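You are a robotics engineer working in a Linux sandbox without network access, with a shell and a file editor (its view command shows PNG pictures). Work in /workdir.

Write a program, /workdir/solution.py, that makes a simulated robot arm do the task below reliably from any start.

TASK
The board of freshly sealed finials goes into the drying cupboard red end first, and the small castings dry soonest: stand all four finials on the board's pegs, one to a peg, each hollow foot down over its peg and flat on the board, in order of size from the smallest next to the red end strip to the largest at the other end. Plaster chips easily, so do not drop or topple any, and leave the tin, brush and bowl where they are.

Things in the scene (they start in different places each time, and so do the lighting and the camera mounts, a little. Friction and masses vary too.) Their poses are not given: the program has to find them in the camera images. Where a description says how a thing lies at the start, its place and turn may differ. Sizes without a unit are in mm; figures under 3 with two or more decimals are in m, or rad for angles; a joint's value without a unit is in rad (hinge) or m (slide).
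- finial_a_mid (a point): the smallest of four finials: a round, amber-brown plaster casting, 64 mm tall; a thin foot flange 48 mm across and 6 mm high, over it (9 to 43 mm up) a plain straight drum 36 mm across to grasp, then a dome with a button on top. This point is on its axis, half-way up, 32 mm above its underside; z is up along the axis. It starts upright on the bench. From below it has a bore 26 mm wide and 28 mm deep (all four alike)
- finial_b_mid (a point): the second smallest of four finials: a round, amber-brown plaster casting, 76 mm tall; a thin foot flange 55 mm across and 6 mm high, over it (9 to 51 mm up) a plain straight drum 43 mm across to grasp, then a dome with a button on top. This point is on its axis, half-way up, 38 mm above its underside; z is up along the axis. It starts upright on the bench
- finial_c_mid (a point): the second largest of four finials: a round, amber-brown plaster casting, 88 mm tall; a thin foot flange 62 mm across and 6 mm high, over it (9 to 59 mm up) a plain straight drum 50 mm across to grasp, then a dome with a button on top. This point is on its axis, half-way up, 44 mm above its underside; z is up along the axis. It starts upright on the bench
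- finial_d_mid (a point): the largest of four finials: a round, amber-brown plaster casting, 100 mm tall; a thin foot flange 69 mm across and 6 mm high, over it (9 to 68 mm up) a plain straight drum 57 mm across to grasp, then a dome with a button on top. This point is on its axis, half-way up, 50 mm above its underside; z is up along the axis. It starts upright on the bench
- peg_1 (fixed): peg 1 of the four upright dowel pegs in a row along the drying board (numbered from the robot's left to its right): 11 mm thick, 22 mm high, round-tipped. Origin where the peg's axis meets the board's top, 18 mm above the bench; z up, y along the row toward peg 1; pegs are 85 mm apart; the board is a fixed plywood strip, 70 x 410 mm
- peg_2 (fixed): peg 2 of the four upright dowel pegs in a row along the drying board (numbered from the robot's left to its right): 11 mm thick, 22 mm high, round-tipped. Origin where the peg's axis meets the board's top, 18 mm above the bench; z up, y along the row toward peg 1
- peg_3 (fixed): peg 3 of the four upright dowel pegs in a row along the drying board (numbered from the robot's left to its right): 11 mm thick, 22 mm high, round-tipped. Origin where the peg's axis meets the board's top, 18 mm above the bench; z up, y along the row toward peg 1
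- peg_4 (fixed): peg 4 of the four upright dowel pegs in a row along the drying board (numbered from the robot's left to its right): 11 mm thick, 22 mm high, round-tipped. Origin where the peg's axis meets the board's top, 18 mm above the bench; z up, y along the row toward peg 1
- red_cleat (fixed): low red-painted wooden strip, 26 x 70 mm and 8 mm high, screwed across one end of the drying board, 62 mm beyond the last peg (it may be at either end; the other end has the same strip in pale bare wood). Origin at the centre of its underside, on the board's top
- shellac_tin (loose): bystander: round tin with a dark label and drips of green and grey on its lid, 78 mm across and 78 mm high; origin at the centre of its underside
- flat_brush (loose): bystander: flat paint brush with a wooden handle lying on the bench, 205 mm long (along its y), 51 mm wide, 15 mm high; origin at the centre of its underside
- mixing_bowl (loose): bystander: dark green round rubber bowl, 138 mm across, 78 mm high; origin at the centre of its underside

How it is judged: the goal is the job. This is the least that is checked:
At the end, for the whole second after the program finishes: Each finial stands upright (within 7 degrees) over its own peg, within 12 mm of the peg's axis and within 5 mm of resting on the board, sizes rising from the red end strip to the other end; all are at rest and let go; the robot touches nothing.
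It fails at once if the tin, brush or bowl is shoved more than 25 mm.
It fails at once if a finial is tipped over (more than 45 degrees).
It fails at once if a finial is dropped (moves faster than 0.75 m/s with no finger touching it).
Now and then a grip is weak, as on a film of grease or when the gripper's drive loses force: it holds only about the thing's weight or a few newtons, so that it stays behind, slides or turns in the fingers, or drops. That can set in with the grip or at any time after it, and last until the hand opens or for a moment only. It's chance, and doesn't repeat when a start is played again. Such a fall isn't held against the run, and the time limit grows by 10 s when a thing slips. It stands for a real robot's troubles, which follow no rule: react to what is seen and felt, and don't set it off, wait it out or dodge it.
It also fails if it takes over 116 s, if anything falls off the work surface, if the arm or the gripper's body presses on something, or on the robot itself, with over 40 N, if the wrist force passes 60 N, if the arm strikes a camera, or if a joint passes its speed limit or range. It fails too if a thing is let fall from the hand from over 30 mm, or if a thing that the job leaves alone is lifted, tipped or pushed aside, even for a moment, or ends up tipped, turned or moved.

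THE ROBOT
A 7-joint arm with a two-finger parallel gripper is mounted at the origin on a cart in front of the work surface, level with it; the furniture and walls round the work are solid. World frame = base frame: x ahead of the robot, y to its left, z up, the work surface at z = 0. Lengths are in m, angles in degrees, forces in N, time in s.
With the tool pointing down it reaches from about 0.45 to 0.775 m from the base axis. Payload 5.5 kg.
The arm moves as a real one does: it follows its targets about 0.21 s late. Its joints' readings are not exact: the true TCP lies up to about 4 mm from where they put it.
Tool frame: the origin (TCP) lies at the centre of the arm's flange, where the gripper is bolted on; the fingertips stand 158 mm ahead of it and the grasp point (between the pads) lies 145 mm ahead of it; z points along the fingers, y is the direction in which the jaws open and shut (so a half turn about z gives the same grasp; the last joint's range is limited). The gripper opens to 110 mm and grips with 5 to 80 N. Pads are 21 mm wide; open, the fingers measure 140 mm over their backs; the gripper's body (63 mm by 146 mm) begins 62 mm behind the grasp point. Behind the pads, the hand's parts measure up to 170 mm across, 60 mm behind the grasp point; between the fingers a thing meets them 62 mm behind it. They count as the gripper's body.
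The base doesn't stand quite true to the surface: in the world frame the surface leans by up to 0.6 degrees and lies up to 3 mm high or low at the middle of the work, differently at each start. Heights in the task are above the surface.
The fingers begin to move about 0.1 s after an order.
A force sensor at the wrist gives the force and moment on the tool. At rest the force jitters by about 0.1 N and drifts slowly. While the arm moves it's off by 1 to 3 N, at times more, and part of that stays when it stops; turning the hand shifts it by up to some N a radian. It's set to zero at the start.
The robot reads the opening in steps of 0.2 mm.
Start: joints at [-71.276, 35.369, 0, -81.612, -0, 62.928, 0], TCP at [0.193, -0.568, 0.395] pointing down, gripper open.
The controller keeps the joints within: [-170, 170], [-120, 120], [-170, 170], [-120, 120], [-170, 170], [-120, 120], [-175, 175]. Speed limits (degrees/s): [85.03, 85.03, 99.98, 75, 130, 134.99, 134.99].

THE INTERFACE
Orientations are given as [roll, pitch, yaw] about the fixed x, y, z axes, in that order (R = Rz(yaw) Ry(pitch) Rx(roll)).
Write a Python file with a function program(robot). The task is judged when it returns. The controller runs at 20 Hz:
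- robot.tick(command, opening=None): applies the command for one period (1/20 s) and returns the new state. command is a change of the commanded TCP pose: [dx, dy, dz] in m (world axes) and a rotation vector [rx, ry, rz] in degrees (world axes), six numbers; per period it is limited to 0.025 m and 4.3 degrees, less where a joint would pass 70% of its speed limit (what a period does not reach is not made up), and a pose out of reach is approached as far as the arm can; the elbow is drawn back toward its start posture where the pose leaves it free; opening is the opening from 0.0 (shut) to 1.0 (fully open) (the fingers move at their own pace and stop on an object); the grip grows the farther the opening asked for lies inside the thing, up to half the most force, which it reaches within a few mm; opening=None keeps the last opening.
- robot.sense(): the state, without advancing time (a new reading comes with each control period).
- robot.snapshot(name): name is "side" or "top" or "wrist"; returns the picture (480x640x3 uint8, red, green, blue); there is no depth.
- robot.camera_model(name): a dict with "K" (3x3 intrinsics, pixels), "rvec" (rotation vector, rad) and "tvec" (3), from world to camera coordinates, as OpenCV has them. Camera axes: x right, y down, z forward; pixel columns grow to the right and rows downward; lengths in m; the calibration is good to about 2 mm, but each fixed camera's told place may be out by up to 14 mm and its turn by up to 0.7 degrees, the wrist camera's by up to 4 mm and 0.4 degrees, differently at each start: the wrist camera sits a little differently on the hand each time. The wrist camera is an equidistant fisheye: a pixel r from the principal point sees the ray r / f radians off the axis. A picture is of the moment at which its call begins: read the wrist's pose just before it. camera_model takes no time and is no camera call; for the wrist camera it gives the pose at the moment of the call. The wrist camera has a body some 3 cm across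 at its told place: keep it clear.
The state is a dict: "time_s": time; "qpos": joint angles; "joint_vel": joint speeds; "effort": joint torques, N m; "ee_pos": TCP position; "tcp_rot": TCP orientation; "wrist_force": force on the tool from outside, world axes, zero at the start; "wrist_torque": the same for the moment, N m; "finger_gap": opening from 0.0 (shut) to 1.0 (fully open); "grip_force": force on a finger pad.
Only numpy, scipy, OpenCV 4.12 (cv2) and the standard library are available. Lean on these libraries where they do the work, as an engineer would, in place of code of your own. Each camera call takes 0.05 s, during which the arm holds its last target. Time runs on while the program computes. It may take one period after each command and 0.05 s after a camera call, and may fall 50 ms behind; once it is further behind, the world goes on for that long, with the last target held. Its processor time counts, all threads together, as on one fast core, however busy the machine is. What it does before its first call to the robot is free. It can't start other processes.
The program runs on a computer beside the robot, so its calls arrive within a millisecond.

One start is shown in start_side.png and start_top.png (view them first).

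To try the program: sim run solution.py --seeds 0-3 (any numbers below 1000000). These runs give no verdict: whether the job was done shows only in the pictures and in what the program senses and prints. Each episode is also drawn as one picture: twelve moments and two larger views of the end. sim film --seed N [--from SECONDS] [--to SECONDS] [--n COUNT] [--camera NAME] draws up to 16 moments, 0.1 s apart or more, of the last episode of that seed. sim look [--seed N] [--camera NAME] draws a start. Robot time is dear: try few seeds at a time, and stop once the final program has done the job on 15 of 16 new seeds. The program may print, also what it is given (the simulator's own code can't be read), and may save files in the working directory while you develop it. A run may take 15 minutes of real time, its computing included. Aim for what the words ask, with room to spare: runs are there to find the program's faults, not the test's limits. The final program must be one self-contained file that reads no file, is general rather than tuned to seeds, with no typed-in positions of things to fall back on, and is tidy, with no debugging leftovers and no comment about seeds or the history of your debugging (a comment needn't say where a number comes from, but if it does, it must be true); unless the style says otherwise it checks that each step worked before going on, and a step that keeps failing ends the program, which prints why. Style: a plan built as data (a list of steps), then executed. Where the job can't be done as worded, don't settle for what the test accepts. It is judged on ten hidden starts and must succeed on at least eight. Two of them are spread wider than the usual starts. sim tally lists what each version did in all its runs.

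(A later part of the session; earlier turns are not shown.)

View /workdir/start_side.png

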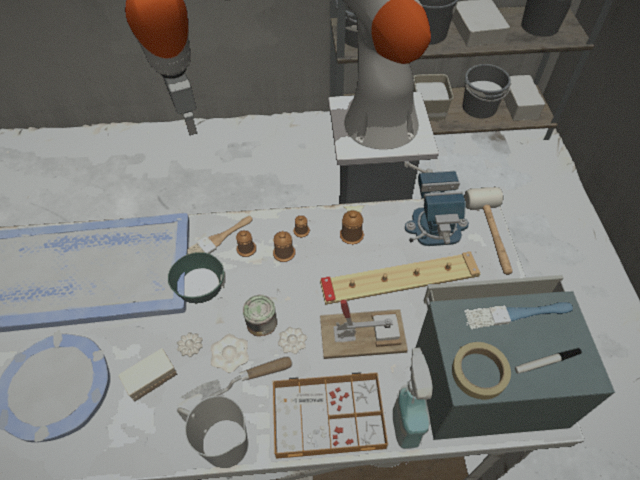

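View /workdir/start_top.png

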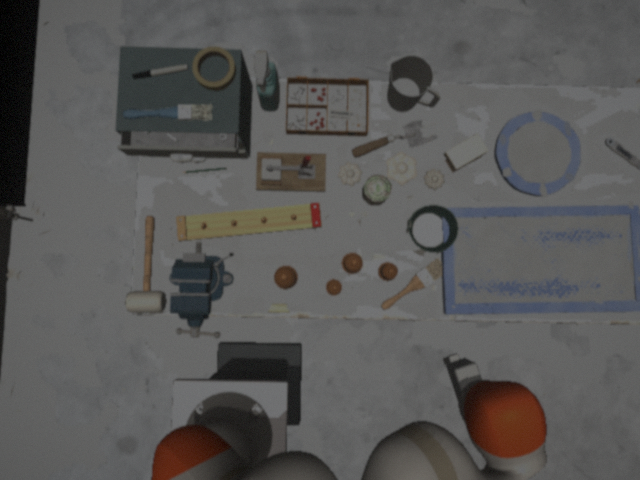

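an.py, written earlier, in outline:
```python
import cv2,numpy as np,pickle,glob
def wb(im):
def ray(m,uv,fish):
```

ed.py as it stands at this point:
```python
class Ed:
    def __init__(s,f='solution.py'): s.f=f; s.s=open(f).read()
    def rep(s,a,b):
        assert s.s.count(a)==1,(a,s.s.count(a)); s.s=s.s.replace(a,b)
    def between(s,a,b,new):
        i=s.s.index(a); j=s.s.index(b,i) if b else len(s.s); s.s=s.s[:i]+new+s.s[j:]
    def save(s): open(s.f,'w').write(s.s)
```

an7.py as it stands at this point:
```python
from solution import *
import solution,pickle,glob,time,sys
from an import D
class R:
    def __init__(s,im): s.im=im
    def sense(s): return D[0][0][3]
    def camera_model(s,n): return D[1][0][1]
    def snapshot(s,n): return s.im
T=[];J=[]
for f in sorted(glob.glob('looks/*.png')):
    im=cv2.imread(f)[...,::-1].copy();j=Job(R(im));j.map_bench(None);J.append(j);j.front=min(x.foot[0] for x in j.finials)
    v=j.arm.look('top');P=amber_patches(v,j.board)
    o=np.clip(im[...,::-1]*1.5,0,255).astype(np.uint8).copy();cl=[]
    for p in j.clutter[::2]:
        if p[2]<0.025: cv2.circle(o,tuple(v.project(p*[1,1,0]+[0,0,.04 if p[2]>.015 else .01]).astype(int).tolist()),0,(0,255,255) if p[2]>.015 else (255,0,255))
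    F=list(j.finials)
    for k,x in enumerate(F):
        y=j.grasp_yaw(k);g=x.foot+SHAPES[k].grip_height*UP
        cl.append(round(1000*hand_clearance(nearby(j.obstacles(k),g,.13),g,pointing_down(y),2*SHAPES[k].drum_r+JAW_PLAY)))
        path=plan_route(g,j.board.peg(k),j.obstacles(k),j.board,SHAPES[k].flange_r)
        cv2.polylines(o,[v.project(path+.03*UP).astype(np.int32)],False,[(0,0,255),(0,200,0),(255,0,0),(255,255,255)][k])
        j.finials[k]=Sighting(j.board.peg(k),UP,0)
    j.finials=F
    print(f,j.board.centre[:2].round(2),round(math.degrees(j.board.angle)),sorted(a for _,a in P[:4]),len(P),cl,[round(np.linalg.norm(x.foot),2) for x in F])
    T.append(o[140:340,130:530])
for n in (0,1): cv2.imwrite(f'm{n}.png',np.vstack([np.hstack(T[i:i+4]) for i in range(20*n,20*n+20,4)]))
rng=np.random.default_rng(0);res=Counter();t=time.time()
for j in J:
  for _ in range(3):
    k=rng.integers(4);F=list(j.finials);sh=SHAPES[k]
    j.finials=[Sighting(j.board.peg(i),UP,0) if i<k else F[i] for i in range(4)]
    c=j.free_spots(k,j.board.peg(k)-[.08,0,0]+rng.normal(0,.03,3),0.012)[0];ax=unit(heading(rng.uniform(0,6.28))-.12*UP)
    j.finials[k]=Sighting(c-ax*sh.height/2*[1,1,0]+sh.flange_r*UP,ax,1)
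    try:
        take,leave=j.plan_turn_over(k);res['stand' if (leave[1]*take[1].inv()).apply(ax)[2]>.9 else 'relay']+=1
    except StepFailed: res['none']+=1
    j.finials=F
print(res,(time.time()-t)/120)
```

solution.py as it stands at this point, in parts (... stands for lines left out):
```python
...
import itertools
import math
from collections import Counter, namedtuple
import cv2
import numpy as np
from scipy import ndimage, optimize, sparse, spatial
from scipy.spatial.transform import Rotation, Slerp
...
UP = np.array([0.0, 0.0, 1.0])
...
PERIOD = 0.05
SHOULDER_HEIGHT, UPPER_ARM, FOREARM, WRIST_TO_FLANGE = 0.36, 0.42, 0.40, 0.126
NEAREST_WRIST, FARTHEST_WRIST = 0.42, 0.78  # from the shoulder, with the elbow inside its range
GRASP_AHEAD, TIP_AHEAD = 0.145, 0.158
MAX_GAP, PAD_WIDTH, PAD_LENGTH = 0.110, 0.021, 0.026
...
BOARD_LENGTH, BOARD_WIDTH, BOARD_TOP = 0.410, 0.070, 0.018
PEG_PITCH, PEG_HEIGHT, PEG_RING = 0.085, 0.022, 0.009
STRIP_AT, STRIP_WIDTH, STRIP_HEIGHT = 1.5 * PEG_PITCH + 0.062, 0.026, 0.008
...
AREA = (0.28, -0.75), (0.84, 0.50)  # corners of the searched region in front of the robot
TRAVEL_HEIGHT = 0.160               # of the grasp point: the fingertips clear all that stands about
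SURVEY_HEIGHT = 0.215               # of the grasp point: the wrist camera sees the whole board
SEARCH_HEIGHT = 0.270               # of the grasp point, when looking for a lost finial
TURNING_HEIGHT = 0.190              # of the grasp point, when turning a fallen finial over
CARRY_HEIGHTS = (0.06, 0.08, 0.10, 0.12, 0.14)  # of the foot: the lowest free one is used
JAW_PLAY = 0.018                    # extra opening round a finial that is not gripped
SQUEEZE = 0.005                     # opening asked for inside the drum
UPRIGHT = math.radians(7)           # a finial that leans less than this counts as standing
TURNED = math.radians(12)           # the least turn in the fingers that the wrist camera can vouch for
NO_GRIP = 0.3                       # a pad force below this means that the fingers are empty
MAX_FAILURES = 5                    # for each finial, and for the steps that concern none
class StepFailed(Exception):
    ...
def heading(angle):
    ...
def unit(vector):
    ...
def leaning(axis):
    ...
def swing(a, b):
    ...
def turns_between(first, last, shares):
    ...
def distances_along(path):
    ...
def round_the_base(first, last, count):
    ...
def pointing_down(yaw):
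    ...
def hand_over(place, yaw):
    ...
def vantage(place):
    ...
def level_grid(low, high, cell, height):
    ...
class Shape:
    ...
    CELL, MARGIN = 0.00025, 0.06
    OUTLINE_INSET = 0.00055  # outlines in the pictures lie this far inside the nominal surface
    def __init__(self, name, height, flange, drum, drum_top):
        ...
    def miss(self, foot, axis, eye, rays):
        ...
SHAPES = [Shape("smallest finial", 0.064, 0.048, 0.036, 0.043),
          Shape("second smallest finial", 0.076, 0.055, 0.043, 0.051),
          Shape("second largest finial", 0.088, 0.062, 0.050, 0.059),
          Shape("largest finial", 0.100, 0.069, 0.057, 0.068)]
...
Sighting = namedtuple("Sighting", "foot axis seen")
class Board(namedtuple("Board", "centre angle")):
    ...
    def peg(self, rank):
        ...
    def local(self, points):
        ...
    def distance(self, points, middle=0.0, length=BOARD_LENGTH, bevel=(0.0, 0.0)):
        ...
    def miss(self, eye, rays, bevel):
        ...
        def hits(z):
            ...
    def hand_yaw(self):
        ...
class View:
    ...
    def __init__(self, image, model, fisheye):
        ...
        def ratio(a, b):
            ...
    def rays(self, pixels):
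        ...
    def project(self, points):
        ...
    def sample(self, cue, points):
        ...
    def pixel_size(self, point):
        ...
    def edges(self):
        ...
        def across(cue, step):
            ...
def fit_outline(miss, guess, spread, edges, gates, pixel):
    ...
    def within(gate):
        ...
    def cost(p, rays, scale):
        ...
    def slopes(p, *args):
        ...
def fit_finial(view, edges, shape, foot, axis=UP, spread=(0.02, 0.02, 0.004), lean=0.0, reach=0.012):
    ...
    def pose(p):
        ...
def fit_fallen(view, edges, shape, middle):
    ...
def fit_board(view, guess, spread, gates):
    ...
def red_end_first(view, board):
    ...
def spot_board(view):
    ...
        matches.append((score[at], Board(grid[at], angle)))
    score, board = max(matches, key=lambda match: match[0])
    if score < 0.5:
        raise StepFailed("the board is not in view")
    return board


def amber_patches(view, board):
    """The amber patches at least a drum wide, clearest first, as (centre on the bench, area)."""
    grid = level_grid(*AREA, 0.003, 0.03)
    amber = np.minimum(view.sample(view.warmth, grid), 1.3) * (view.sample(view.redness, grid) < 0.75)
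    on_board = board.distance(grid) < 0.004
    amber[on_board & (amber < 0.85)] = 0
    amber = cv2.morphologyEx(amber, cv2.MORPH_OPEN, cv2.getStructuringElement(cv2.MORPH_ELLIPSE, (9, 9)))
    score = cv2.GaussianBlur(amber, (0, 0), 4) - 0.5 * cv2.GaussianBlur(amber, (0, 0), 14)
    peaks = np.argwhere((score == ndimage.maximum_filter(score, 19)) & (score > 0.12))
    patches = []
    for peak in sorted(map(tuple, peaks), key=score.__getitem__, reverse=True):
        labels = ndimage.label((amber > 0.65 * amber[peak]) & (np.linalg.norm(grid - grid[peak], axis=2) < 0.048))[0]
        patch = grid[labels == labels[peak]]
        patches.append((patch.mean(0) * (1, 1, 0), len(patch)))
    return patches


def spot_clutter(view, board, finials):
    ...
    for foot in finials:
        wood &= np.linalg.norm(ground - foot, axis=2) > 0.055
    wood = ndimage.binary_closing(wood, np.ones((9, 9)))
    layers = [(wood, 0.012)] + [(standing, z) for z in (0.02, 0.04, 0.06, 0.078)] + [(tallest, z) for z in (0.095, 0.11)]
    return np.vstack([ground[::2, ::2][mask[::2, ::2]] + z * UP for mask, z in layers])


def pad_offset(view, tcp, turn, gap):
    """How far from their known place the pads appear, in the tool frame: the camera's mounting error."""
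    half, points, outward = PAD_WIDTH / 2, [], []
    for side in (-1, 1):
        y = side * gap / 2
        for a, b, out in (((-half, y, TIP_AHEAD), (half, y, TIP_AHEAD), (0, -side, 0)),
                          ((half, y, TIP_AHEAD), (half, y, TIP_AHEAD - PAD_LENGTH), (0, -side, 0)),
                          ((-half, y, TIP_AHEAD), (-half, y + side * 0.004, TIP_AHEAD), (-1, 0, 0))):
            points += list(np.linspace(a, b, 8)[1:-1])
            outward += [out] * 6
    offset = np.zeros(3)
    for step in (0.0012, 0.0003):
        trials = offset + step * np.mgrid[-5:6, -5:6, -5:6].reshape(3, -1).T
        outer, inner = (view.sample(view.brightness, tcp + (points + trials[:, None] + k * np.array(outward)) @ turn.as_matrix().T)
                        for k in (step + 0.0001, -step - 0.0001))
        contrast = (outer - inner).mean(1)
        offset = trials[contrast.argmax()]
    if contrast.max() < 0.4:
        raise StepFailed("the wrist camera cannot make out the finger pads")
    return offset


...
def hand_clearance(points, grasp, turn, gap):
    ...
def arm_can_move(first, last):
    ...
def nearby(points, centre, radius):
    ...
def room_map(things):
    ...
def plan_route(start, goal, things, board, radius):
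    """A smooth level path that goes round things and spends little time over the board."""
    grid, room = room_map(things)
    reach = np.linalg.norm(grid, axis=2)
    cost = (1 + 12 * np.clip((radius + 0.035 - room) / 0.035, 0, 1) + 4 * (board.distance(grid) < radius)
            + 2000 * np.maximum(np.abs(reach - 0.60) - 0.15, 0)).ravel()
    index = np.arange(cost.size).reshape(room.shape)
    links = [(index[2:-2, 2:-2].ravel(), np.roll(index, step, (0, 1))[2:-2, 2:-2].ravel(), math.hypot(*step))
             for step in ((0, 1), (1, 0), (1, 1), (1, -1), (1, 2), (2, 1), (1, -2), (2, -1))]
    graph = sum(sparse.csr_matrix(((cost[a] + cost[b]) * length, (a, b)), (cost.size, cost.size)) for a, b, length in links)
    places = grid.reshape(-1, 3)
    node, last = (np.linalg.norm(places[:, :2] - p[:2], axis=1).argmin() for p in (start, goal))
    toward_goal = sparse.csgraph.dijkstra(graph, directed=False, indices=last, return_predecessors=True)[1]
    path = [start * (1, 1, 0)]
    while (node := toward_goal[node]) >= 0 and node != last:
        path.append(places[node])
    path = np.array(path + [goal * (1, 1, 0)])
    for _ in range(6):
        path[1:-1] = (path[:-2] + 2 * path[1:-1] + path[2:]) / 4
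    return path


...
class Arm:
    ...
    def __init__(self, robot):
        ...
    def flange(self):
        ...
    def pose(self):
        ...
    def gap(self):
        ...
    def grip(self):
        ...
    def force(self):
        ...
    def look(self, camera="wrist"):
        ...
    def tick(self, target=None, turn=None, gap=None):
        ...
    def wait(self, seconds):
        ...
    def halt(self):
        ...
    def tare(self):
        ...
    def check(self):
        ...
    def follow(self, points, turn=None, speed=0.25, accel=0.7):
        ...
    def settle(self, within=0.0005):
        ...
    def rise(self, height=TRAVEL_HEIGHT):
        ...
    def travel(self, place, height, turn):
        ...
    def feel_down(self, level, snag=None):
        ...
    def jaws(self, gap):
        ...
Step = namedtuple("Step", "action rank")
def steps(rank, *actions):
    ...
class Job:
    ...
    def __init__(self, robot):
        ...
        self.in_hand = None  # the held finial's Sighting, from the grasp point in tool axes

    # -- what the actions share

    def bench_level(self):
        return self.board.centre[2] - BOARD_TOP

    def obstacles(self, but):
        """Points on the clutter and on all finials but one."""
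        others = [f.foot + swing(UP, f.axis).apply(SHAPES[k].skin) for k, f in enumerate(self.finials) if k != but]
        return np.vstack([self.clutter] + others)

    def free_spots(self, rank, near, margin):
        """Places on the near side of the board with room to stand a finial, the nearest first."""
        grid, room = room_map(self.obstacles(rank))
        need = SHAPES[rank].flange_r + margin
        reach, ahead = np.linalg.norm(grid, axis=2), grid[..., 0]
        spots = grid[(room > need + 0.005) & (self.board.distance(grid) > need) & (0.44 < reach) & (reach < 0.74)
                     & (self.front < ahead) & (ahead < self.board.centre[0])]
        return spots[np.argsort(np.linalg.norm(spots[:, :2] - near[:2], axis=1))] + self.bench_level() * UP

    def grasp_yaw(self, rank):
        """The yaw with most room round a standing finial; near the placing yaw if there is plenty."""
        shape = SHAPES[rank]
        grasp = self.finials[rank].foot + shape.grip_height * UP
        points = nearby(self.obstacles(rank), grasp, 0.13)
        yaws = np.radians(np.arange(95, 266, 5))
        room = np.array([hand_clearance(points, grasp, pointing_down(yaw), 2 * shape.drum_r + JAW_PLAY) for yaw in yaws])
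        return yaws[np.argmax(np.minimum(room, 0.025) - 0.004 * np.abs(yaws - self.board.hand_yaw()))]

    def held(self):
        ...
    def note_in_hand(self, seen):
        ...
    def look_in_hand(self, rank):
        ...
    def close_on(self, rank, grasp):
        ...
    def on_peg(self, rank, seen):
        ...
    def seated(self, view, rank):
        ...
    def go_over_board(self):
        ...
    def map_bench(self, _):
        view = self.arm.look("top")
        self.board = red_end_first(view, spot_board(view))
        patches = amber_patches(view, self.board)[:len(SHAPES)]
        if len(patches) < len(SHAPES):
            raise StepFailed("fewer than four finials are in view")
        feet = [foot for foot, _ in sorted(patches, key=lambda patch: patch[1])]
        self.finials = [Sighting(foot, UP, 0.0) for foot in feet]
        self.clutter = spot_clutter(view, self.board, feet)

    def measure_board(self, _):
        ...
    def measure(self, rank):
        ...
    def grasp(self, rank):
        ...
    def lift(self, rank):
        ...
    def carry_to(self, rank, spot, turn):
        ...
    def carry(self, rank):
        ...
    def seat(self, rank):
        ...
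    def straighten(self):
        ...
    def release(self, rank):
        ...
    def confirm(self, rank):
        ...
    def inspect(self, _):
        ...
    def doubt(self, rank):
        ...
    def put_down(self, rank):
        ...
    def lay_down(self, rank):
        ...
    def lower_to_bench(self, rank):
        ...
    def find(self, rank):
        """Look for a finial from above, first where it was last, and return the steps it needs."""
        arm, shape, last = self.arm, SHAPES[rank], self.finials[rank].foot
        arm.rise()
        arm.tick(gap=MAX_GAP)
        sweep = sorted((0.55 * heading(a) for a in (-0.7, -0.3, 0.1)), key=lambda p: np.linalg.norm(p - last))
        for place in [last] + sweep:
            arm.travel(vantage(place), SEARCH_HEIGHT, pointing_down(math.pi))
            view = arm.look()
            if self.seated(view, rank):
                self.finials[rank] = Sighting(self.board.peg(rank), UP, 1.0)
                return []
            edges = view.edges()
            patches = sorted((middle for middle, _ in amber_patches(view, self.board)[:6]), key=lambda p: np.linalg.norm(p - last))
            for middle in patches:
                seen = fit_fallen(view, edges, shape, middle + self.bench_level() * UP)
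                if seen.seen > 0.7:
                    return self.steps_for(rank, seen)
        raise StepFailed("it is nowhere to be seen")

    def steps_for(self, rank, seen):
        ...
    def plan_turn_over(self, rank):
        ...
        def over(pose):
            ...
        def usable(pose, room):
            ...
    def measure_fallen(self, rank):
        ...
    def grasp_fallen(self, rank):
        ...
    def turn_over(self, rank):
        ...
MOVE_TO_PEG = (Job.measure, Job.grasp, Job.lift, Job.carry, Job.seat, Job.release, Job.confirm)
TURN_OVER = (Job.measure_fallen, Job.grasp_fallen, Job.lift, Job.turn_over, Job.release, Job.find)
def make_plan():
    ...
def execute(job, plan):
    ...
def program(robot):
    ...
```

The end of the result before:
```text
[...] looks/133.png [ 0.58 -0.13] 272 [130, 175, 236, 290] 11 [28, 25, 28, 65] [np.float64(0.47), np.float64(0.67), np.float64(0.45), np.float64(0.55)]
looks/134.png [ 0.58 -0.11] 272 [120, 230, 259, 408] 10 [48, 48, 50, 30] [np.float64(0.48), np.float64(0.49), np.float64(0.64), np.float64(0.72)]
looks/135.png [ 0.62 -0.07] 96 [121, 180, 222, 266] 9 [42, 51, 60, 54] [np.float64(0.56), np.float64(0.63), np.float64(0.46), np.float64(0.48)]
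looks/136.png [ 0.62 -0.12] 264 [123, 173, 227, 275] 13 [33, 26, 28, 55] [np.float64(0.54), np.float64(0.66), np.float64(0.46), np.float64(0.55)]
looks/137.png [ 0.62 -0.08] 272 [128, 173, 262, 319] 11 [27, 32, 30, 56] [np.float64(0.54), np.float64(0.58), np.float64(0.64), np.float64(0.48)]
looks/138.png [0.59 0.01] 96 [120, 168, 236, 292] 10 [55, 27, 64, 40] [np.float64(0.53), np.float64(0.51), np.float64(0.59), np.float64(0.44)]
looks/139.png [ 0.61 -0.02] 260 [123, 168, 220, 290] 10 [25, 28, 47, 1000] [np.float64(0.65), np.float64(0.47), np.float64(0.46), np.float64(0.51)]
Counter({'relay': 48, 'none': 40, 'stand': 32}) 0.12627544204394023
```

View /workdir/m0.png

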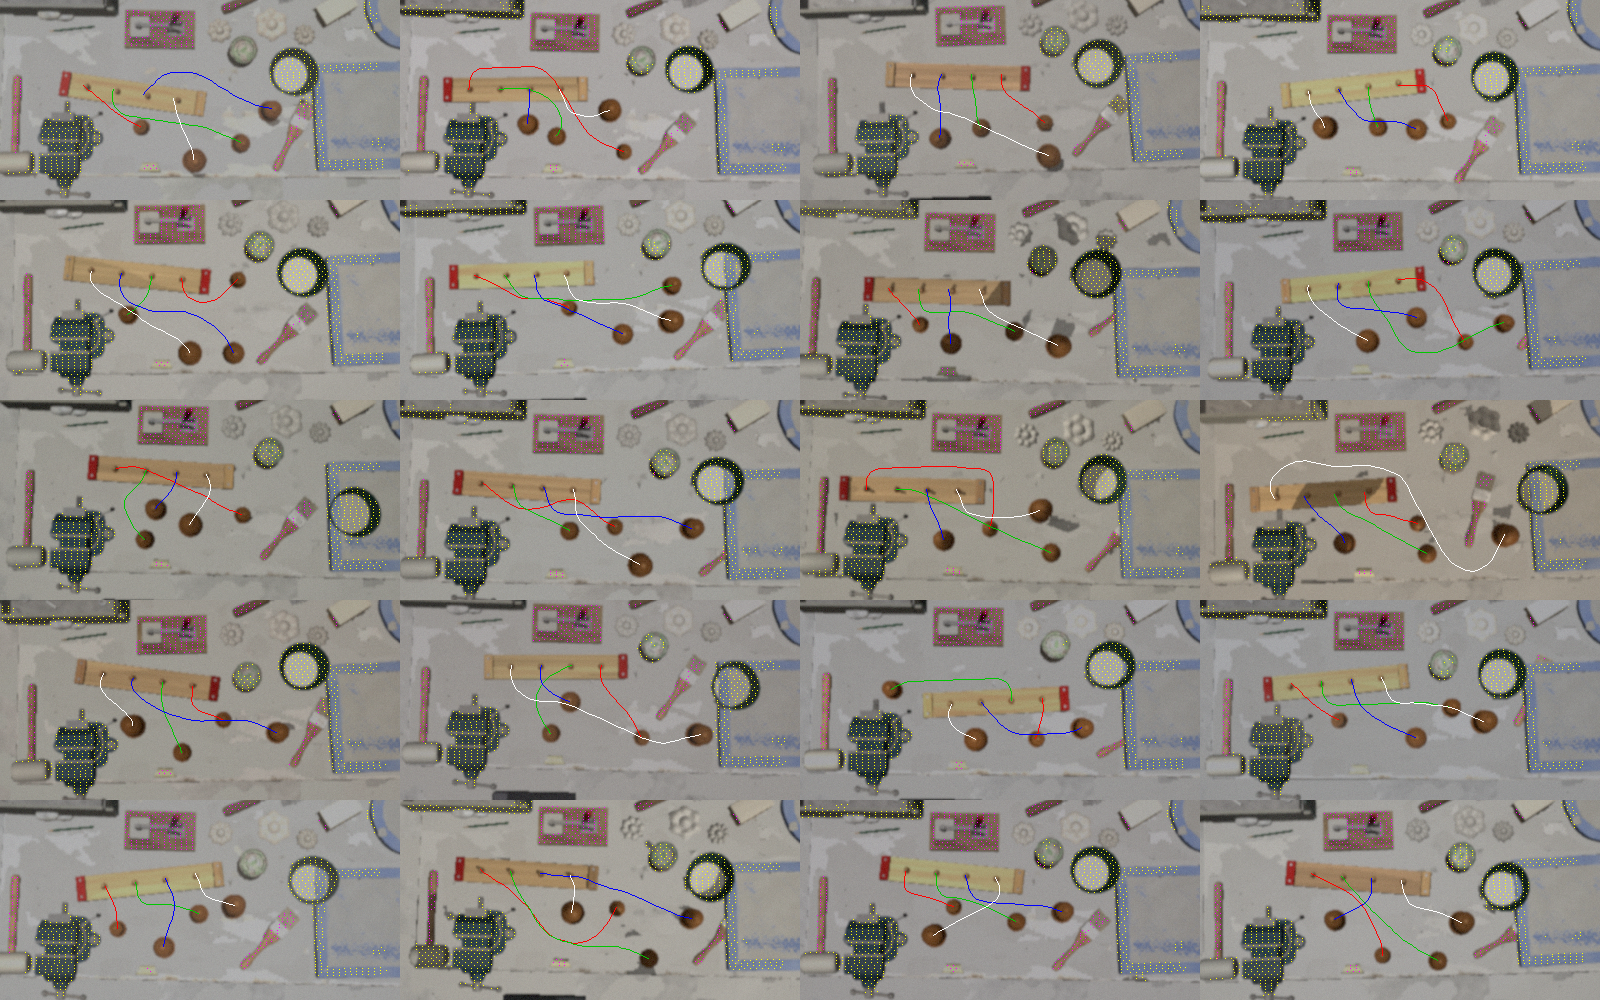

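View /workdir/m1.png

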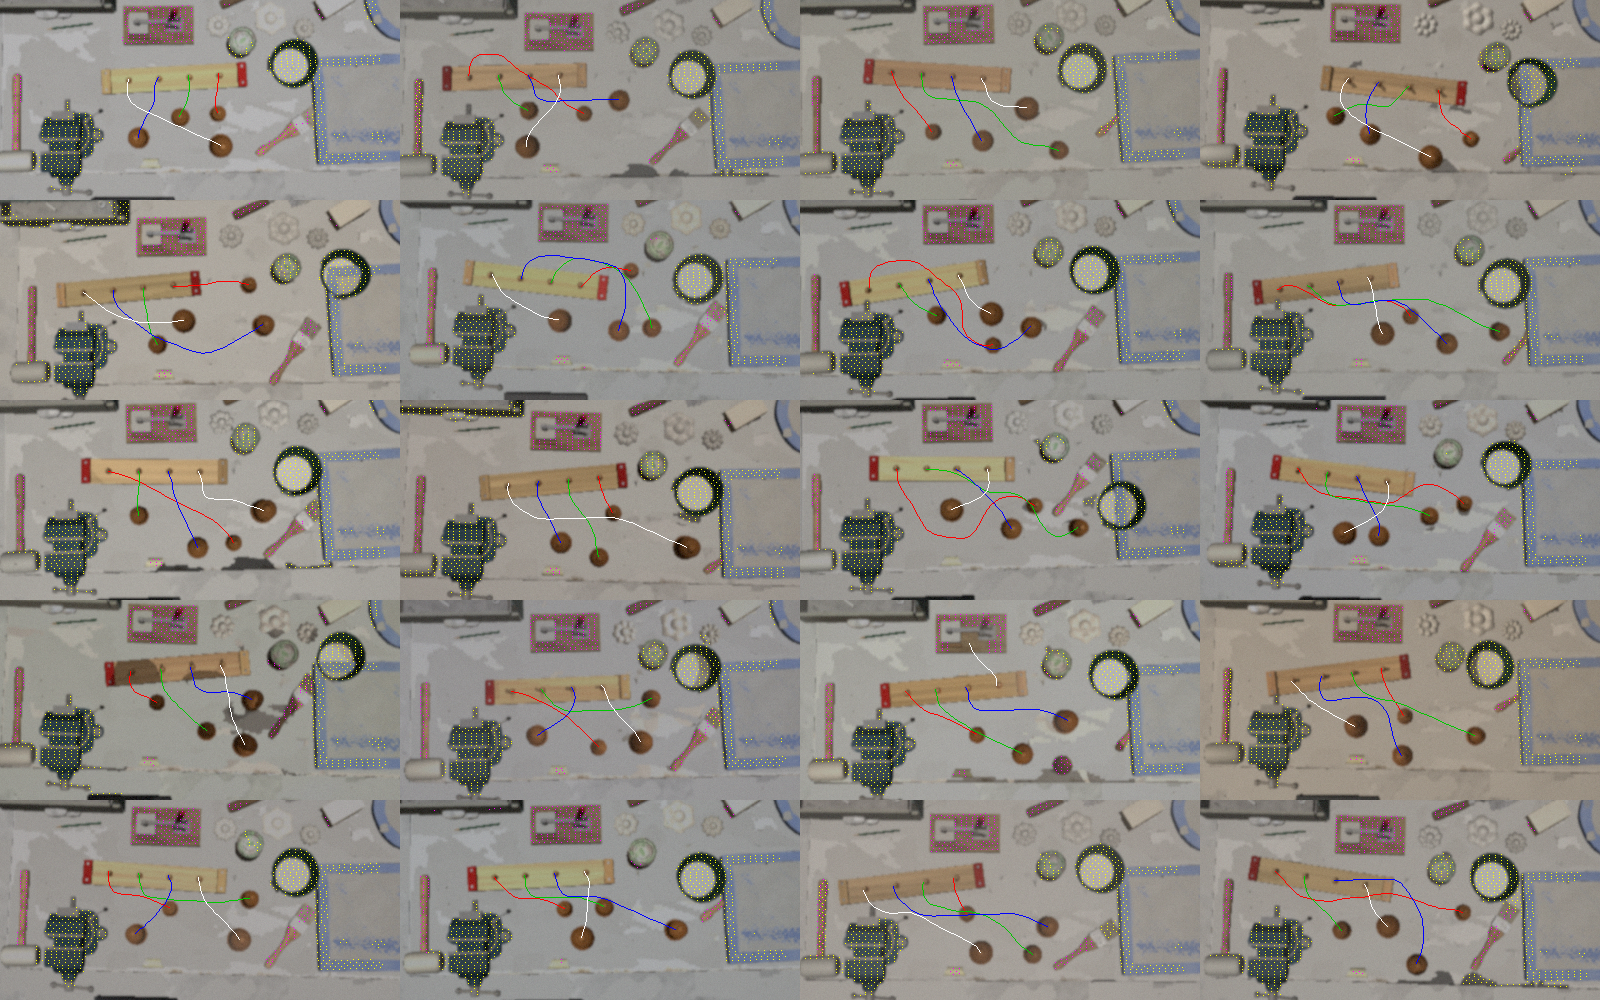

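```bash
cd /workdir; mkdir -p sides; for s in $(seq 100 139); do p=$(sim look --seed $s --camera side | awk '{print $2}'); mv $p sides/$s.png; done
cat > an8.py <<'E'
from solution import *
from an import D
rows=[]
for s in (134,132,100,113,137,106):
    im=cv2.imread(f'looks/{s}.png');v=View(im[...,::-1].copy(),D[1][0][1],False);im2=cv2.imread(f'sides/{s}.png')
    g=cv2.GaussianBlur(v.warmth/2-v.redness,(0,0),3);sl=np.s_[150:330,240:500]
    cm=lambda x,a,b:cv2.applyColorMap(np.clip((x-a)/(b-a)*255,0,255).astype(np.uint8),cv2.COLORMAP_TURBO)[sl]
    b=v.brightness;tex=cv2.GaussianBlur(np.abs(cv2.GaussianBlur(b,(0,0),.8)-cv2.GaussianBlur(b,(0,0),2.5)),(0,0),4)
    rows.append(np.hstack([np.clip(im[sl]*1.6,0,255).astype(np.uint8),cm(v.warmth,0,1.3),cm(g,0,.12),cm(b-np.median(b[sl]),-.6,.2),cm(tex,0,.1),im2[170:350,130:390]]))
cv2.imwrite('m0.png',np.vstack(rows))
E
python3 an8.py
```

View /workdir/m0.png

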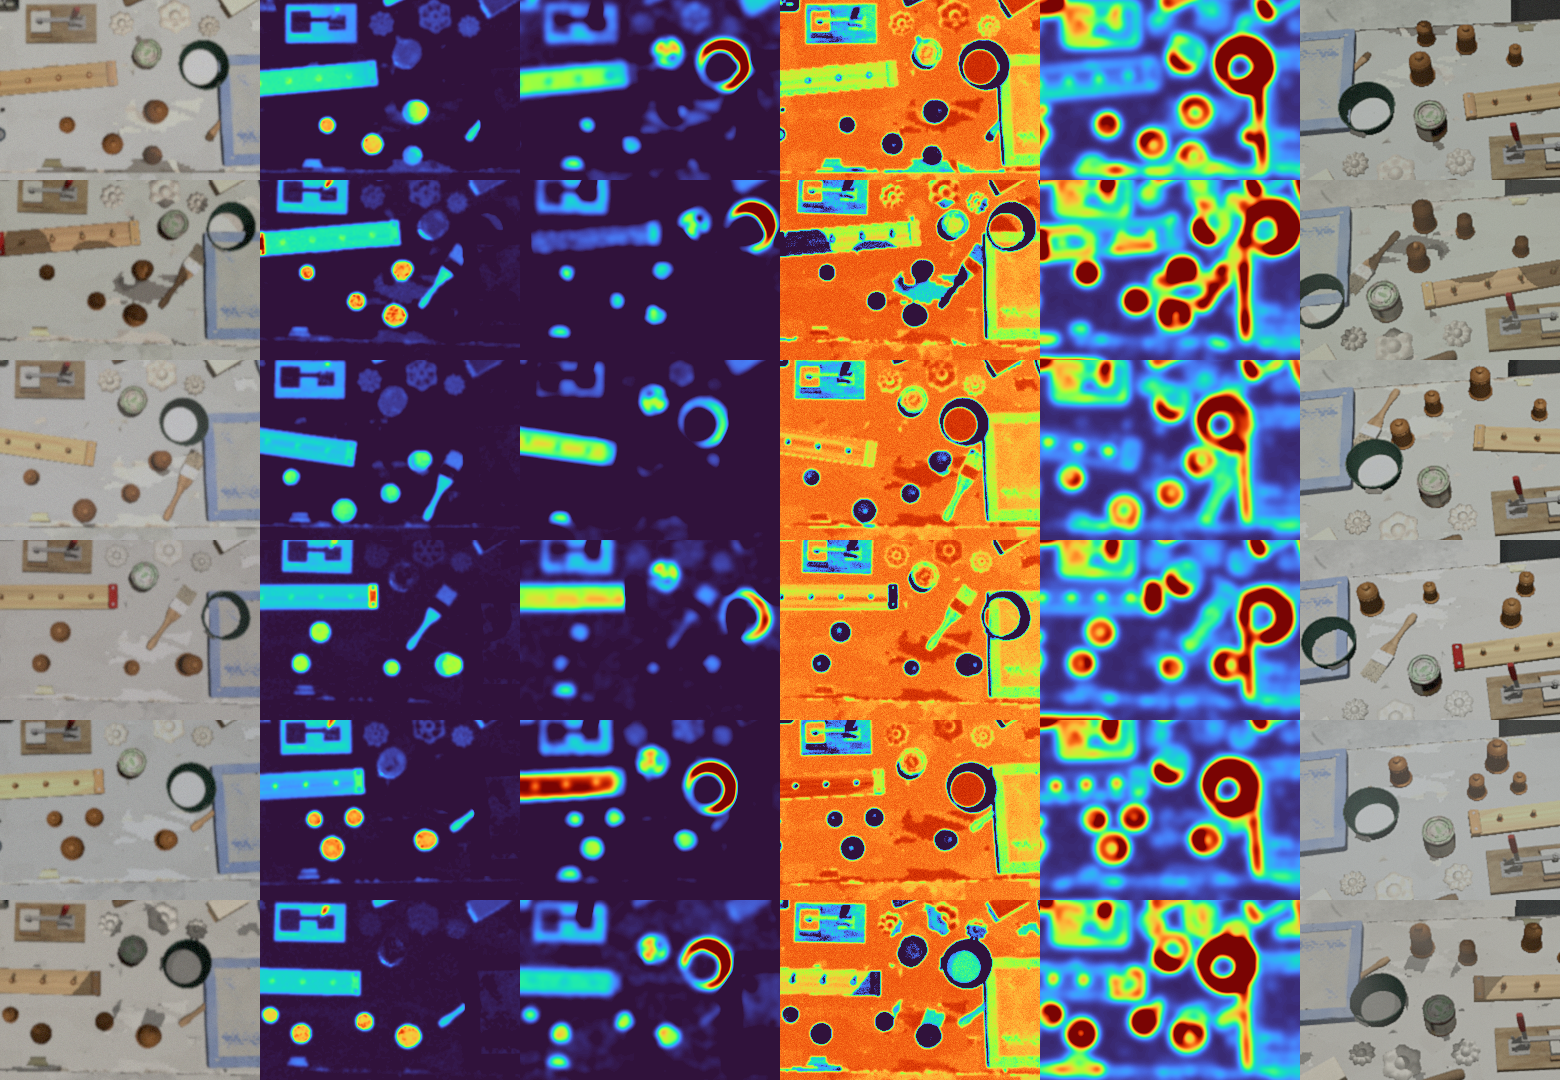

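```bash
cd /workdir; python3 - <<'E'
from ed import Ed
e=Ed()
e.between("def amber_patches","def pad_offset",'''def amber_patches(views, boards):
    """The amber patches at least a drum wide, clearest first, as (centre on the bench, area).

    Glare can bleach a finial in one view, so several may vote; each comes with the board as
    it sees it, which lines the views up. Places and areas are those of the first view.
    """
    grid = level_grid(*AREA, 0.003, 0.03)
    on_board = boards[0].distance(grid) < 0.004
    maps = []
    for view, board in zip(views, boards):
        points = grid + board.centre - boards[0].centre
        amber = np.minimum(view.sample(view.warmth, points), 1.3) * (view.sample(view.redness, points) < 0.75)
        amber[on_board & (amber < 0.85)] = 0
        maps.append(cv2.morphologyEx(amber, cv2.MORPH_OPEN, cv2.getStructuringElement(cv2.MORPH_ELLIPSE, (9, 9))))
    amber, votes = maps[0], np.mean(maps, axis=0)
    score = cv2.GaussianBlur(votes, (0, 0), 4) - 0.7 * cv2.GaussianBlur(votes, (0, 0), 14)
    peaks = np.argwhere((score == ndimage.maximum_filter(score, 23)) & (score > 0.12))
    patches = []
    for peak in sorted(map(tuple, peaks), key=score.__getitem__, reverse=True)[:6]:
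        around = np.linalg.norm(grid - grid[peak], axis=2)
        labels = ndimage.label((amber > 0.6 * np.median(amber[around < 0.012])) & (around < 0.05))[0]
        if labels[peak]:
            patch = grid[labels == labels[peak]]
            patches.append((patch.mean(0) * (1, 1, 0), len(patch)))
    return patches


def spot_clutter(view, board, finials):
    """Points filling the other things: wooden ones lie low, green or blue ones stand, dark ones tallest."""
    grid = level_grid(*AREA, 0.004, 0.05)
    ground = grid * (1, 1, 0)
    unknown = board.distance(ground) > 0.016
    for foot in finials:
        unknown &= np.linalg.norm(ground - foot, axis=2) > 0.05
    warmth, redness, shade = (view.sample(cue, grid) for cue in (view.warmth, view.redness, view.brightness))
    shade -= np.median(shade)
    plain = ~ndimage.binary_dilation(warmth > 0.35, iterations=2) & (board.distance(ground) > 0)
    cool = ndimage.binary_opening(redness < -0.05, iterations=2) & plain
    green = ndimage.binary_opening((cv2.GaussianBlur(warmth / 2 - redness, (0, 0), 2) > 0.03) & unknown, iterations=6)
    dark_parts = ndimage.binary_closing(cool | (shade < -0.25), iterations=2) & plain
    standing = ndimage.binary_fill_holes(ndimage.binary_propagation(cool, mask=dark_parts))
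    standing |= ndimage.binary_dilation(green, np.ones((5, 5)))
    tallest = ndimage.binary_dilation(ndimage.binary_opening(cool & (shade < -0.4)), iterations=3)
    wood = ndimage.binary_opening(view.sample(view.warmth, ground + 0.01 * UP) > 0.13, iterations=2) & unknown
    wood = ndimage.binary_closing(wood, np.ones((9, 9)))
    layers = [(wood, 0.012)] + [(standing, z) for z in (0.02, 0.04, 0.06, 0.078)] + [(tallest, z) for z in (0.095, 0.11)]
    return np.vstack([ground[::2, ::2][mask[::2, ::2]] + z * UP for mask, z in layers])


''')
e.rep('''        view = self.arm.look("top")
        self.board = red_end_first(view, spot_board(view))
        patches = amber_patches(view, self.board)[:len(SHAPES)]''','''        top, side = self.arm.look("top"), self.arm.look("side")
        self.board = red_end_first(top, spot_board(top))
        patches = amber_patches((top, side), (self.board, spot_board(side)))[:len(SHAPES)]''')
e.rep("spot_clutter(view, self.board, feet)","spot_clutter(top, self.board, feet)")
e.rep("amber_patches(view, self.board)[:6])","amber_patches([view], [self.board]))")
e.rep('''    """A smooth level path that goes round things and spends little time over the board."""''','''    """A smooth level path that goes round things, is short over the board and keeps to its near side."""''')
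e.rep("    reach = np.linalg.norm(grid, axis=2)\n    cost","    reach = np.linalg.norm(grid, axis=2)\n    beyond = (grid - board.centre) @ -heading(board.hand_yaw()) > 0.015\n    cost")
e.rep("            + 2000 *","            + 12 * beyond + 2000 *")
e.between('''        """The yaw with most room''',"    def held",'''        """The yaw with most room round a standing finial, above all from the other finials.

        Where there is plenty, it is the one nearest to the yaw for placing.
        """
        shape = SHAPES[rank]
        grasp = self.finials[rank].foot + shape.grip_height * UP
        yaws = np.radians(np.arange(95, 266, 5))
        merit = -0.004 * np.abs(yaws - self.board.hand_yaw())
        for things in (self.obstacles(rank), self.other_finials(rank)):
            points = nearby(things, grasp, 0.13)
            merit += [min(hand_clearance(points, grasp, pointing_down(yaw), 2 * shape.drum_r + JAW_PLAY), 0.025) for yaw in yaws]
        return yaws[merit.argmax()]

''')
e.between("    def obstacles","    def free_spots",'''    def other_finials(self, rank):
        """Points on all finials but one."""
        return np.vstack([f.foot + swing(UP, f.axis).apply(SHAPES[k].skin) for k, f in enumerate(self.finials) if k != rank])

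    def obstacles(self, rank):
        return np.vstack([self.clutter, self.other_finials(rank)])

''')
e.save()
a=Ed('an7.py')
a.rep("def __init__(s,im): s.im=im","def __init__(s,im,sd): s.im=dict(top=im,side=sd)")
a.rep("return D[1][0][1]","return D[1][int(n=='side')][1]");a.rep("return s.im\n","return s.im[n]\n")
a.rep("R(im)","R(im,cv2.imread(f.replace('looks','sides'))[...,::-1].copy())")
a.rep("P=amber_patches(v,j.board)","sd=j.arm.look('side');P=amber_patches((v,sd),(j.board,spot_board(sd)))")
a.rep("len(P),cl,[round(np.linalg.norm(x.foot),2) for x in F]","[a for _,a in P[4:]],cl")
a.rep("j.board.peg(k)-[.08,0,0]+rng.normal(0,.03,3),0.012)","j.board.peg(k)-[.08,0,0]+rng.normal(0,.03,3),0.018)")
a.rep("    except StepFailed: res['none']+=1","""    except StepFailed:
        res['none']+=1;print(k,c.round(2),ax.round(1),len(j.free_spots(k,c,.02)),round(j.front,2),j.board.centre[0].round(2),dict(CC))""")
a.rep("    try:\n","    CC.clear()\n    try:\n")
a.rep("rng=np","""CC=Counter();_h=hand_clearance;_a=arm_can_move
def h(*x): r=_h(*x);CC['clear',bool(r>.012),bool(r>.001)]+=1;return r
def am(*x): r=_a(*x);CC['arm',bool(r)]+=1;return r
solution.hand_clearance=h;solution.arm_can_move=am
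rng=np""")
a.save()
E
python3 an7.py
```

View /workdir/m1.png

```text
looks/100.png [ 0.57 -0.05] 260 [134, 179, 215, 298] [372, 264] [29, 38, 25, 67]
looks/101.png [ 0.58 -0.01] 268 [123, 175, 239, 301] [224, 351] [26, 27, 28, 69]
looks/102.png [ 0.62 -0.13] 88 [138, 174, 237, 324] [284, 318] [36, 32, 26, 38]
looks/103.png [ 0.58 -0.12] 92 [128, 179, 252, 321] [237, 340] [27, 27, 74, 27]
looks/104.png [ 0.62 -0.07] 84 [136, 188, 248, 314] [352, 219] [26, 26, 30, 39]
looks/105.png [ 0.62 -0.02] 268 [132, 192, 253, 339] [366, 245] [1000, 24, 46, 40]
looks/106.png [ 0.58 -0.06] 268 [131, 180, 232, 341] [368, 223] [28, 30, 64, 51]
looks/107.png [ 0.59 -0.12] 92 [131, 196, 242, 306] [214, 357] [36, 4, 53, 1000]
looks/108.png [ 0.62 -0.14] 264 [129, 178, 247, 321] [215, 375] [45, 27, 28, 79]
looks/109.png [ 0.58 -0.05] 264 [138, 191, 287, 321] [284, 227] [44, 104, 25, 1000]
looks/110.png [0.58 0.  ] 268 [124, 184, 236, 320] [229, 385] [38, 47, 39, 57]
looks/111.png [ 0.56 -0.02] 92 [138, 188, 247, 368] [389, 248] [44, 68, 26, 25]
looks/112.png [ 0.6 -0.1] 80 [125, 179, 265, 330] [219, 340] [54, 48, 35, 26]
looks/113.png [ 0.64 -0.13] 88 [136, 179, 242, 290] [367, 281] [46, 42, 56, 24]
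looks/114.png [ 0.54 -0.24] 92 [144, 212, 271, 317] [355, 238] [38, 24, 46, 54]
looks/115.png [ 0.6  -0.07] 272 [136, 188, 250, 356] [234, 361] [26, 25, 1000, 28]
looks/116.png [ 0.6  -0.11] 276 [146, 179, 258, 313] [294, 372] [23, 26, 1000, 50]
looks/117.png [ 0.62 -0.04] 264 [118, 173, 265, 296] [245, 374] [28, 80, 25, 59]
looks/118.png [ 0.62 -0.11] 264 [166, 177, 258, 325] [232, 424] [26, 42, 37, 29]
looks/119.png [ 0.61 -0.13] 264 [129, 183, 243, 333] [223, 329] [35, 51, 27, 25]
looks/120.png [ 0.61 -0.17] 92 [132, 190, 260, 307] [395, 257] [29, 40, 32, 60]
looks/121.png [ 0.62 -0.01] 268 [122, 170, 244, 293] [268, 370] [28, 27, 69, 26]
looks/122.png [ 0.62 -0.07] 264 [131, 186, 247, 311] [344, 316] [27, 40, 60, 58]
looks/123.png [ 0.58 -0.23] 80 [140, 179, 242, 331] [366, 205] [26, 25, 62, 1000]
looks/124.png [ 0.58 -0.05] 92 [127, 176, 257, 289] [341, 259] [25, 26, 57, 63]
looks/125.png [ 0.6  -0.07] 80 [138, 186, 247, 295] [164, 367] [26, 29, 1000, 57]
looks/126.png [ 0.6  -0.01] 276 [125, 183, 258, 322] [125, 351] [27, 31, 27, 1000]
looks/127.png [ 0.59 -0.03] 276 [132, 195, 242, 307] [181, 273] [27, 8, 1000, 63]
looks/128.png [ 0.62 -0.12] 268 [120, 179, 247, 339] [362, 246] [27, 27, 61, 26]
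looks/129.png [ 0.6  -0.12] 92 [125, 182, 251, 347] [241, 367] [59, 28, 65, 29]
looks/130.png [ 0.63 -0.09] 268 [136, 203, 246, 324] [80, 354] [28, 19, 1000, 56]
looks/131.png [ 0.62 -0.09] 260 [130, 173, 246, 303] [105, 348] [25, 56, 28, 27]
looks/132.png [ 0.63 -0.18] 272 [107, 170, 248, 304] [371, 232] [1000, 27, 51, 39]
looks/133.png [ 0.58 -0.13] 272 [136, 181, 243, 305] [123, 301] [28, 28, 28, 66]
looks/134.png [ 0.58 -0.11] 272 [127, 206, 235, 287] [268, 221] [39, 31, 59, 56]
looks/135.png [ 0.62 -0.07] 96 [138, 191, 233, 279] [389, 252] [42, 51, 60, 54]
looks/136.png [ 0.62 -0.12] 264 [136, 181, 247, 293] [378, 223] [32, 26, 29, 55]
looks/137.png [ 0.62 -0.08] 272 [134, 191, 273, 325] [158, 370] [27, 32, 31, 1000]
looks/138.png [0.59 0.01] 96 [132, 168, 239, 300] [284, 384] [55, 31, 64, 43]
looks/139.png [ 0.61 -0.02] 260 [133, 176, 227, 298] [271, 380] [25, 28, 47, 1000]
3 [ 0.48 -0.03  0.  ] [ 0.9  0.4 -0.1] 359 0.46 0.58 {('arm', True): 2, ('clear', False, False): 1, ('arm', False): 1}
2 [ 0.53 -0.03  0.  ] [ 0.1  1.  -0.1] 760 0.39 0.62 {('arm', True): 16, ('clear', False, False): 8}
2 [ 0.53 -0.04  0.  ] [ 0.9 -0.4 -0.1] 760 0.39 0.62 {('arm', True): 2, ('clear', False, False): 1, ('arm', False): 1}
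1 [ 0.53 -0.02  0.  ] [ 0.9 -0.3 -0.1] 589 0.44 0.62 {('arm', True): 2, ('clear', False, False): 1, ('arm', False): 1}
1 [ 0.53 -0.02  0.  ] [-1.  -0.2 -0.1] 589 0.44 0.62 {('arm', False): 7, ('arm', True): 2, ('clear', False, False): 1}
0 [0.5  0.01 0.  ] [ 0.9 -0.4 -0.1] 397 0.41 0.58 {('arm', True): 2, ('clear', False, False): 1, ('arm', False): 1}
0 [ 0.51 -0.21  0.  ] [-1.   0.1 -0.1] 560 0.42 0.59 {('arm', False): 7, ('arm', True): 2, ('clear', False, False): 1}
0 [ 0.51 -0.21  0.  ] [-0.1 -1.  -0.1] 560 0.42 0.59 {('arm', True): 16, ('clear', False, False): 8}
2 [ 0.53 -0.15  0.  ] [ 0.5 -0.8 -0.1] 572 0.43 0.62 {('arm', True): 10, ('clear', False, False): 5, ('arm', False): 3}
0 [0.51 0.   0.  ] [ 0.2  1.  -0.1] 715 0.36 0.58 {('arm', True): 15, ('clear', False, False): 7, ('arm', False): 1}
2 [ 0.49 -0.03  0.  ] [ 0.8 -0.5 -0.1] 638 0.39 0.58 {('arm', True): 2, ('clear', False, False): 1, ('arm', False): 1}
3 [ 0.47 -0.05  0.  ] [ 0.9  0.4 -0.1] 662 0.39 0.56 {('arm', True): 2, ('clear', False, False): 1, ('arm', False): 1}
2 [ 0.47 -0.05  0.  ] [ 1.  -0.1 -0.1] 657 0.39 0.56 {('arm', True): 2, ('clear', False, False): 1, ('arm', False): 1}
1 [ 0.49 -0.03  0.  ] [-1.   0.  -0.1] 499 0.43 0.6 {('arm', False): 7, ('arm', True): 2, ('clear', False, False): 1}
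0 [ 0.54 -0.02  0.  ] [-0.9 -0.5 -0.1] 840 0.37 0.62 {('arm', False): 6, ('arm', True): 6, ('clear', False, False): 2}
1 [ 0.54 -0.02  0.  ] [ 0.4  0.9 -0.1] 890 0.37 0.62 {('arm', True): 16, ('clear', False, False): 8}
0 [0.55 0.02 0.  ] [-0.3 -1.  -0.1] 411 0.45 0.62 {('arm', True): 16, ('clear', False, False): 8}
0 [0.54 0.   0.  ] [ 0.6 -0.8 -0.1] 660 0.37 0.61 {('arm', True): 7, ('clear', False, False): 3, ('arm', False): 1}
1 [ 0.5  -0.01  0.  ] [-0.4 -0.9 -0.1] 574 0.42 0.62 {('arm', True): 14, ('clear', False, False): 6, ('arm', False): 2}
2 [ 0.49 -0.04  0.  ] [ 0.9 -0.3 -0.1] 616 0.42 0.58 {('arm', True): 2, ('clear', False, False): 1, ('arm', False): 1}
2 [ 0.49 -0.04  0.  ] [-0.9 -0.4 -0.1] 616 0.42 0.58 {('arm', False): 7, ('arm', True): 2, ('clear', False, False): 1}
0 [ 0.51 -0.04  0.  ] [ 1.   0.3 -0.1] 600 0.41 0.59 {('arm', True): 2, ('clear', False, False): 1, ('arm', False): 1}
0 [0.55 0.02 0.  ] [-0.4 -0.9 -0.1] 568 0.41 0.62 {('arm', True): 15, ('clear', False, False): 7, ('arm', False): 1}
3 [ 0.5  -0.02  0.  ] [ 1.   0.  -0.1] 776 0.38 0.6 {('arm', True): 2, ('clear', False, False): 1, ('arm', False): 1}
1 [ 0.55 -0.03  0.  ] [ 1.  -0.1 -0.1] 343 0.46 0.63 {('arm', True): 2, ('clear', False, False): 1, ('arm', False): 1}
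0 [0.55 0.02 0.  ] [ 0.1  1.  -0.1] 385 0.46 0.63 {('arm', True): 16, ('clear', False, False): 8}
0 [ 0.54 -0.02  0.  ] [-0.3 -0.9 -0.1] 428 0.44 0.62 {('arm', True): 16, ('clear', False, False): 8}
2 [ 0.53 -0.04  0.  ] [-1.   0.2 -0.1] 531 0.44 0.62 {('arm', False): 7, ('arm', True): 2, ('clear', False, False): 1}
1 [ 0.49 -0.14  0.  ] [-0.9 -0.5 -0.1] 513 0.41 0.58 {('arm', False): 6, ('arm', True): 6, ('clear', False, False): 2}
0 [ 0.47 -0.04  0.  ] [-1.  -0.  -0.1] 699 0.35 0.58 {('arm', False): 7, ('arm', True): 2, ('clear', False, False): 1}
2 [ 0.52 -0.03  0.  ] [-0.9 -0.4 -0.1] 858 0.39 0.62 {('arm', False): 7, ('arm', True): 2, ('clear', False, False): 1}
0 [ 0.53 -0.01  0.  ] [ 0.9 -0.4 -0.1] 546 0.44 0.62 {('arm', True): 2, ('clear', False, False): 1, ('arm', False): 1}
2 [ 0.5  -0.01  0.  ] [ 0.3  0.9 -0.1] 773 0.38 0.59 {('arm', True): 15, ('clear', False, False): 7, ('arm', False): 1}
0 [0.55 0.14 0.  ] [-0.2 -1.  -0.1] 672 0.36 0.61 {('arm', True): 16, ('clear', False, False): 8}
Counter({'relay': 51, 'stand': 35, 'none': 34}) 0.1973270078500112
```

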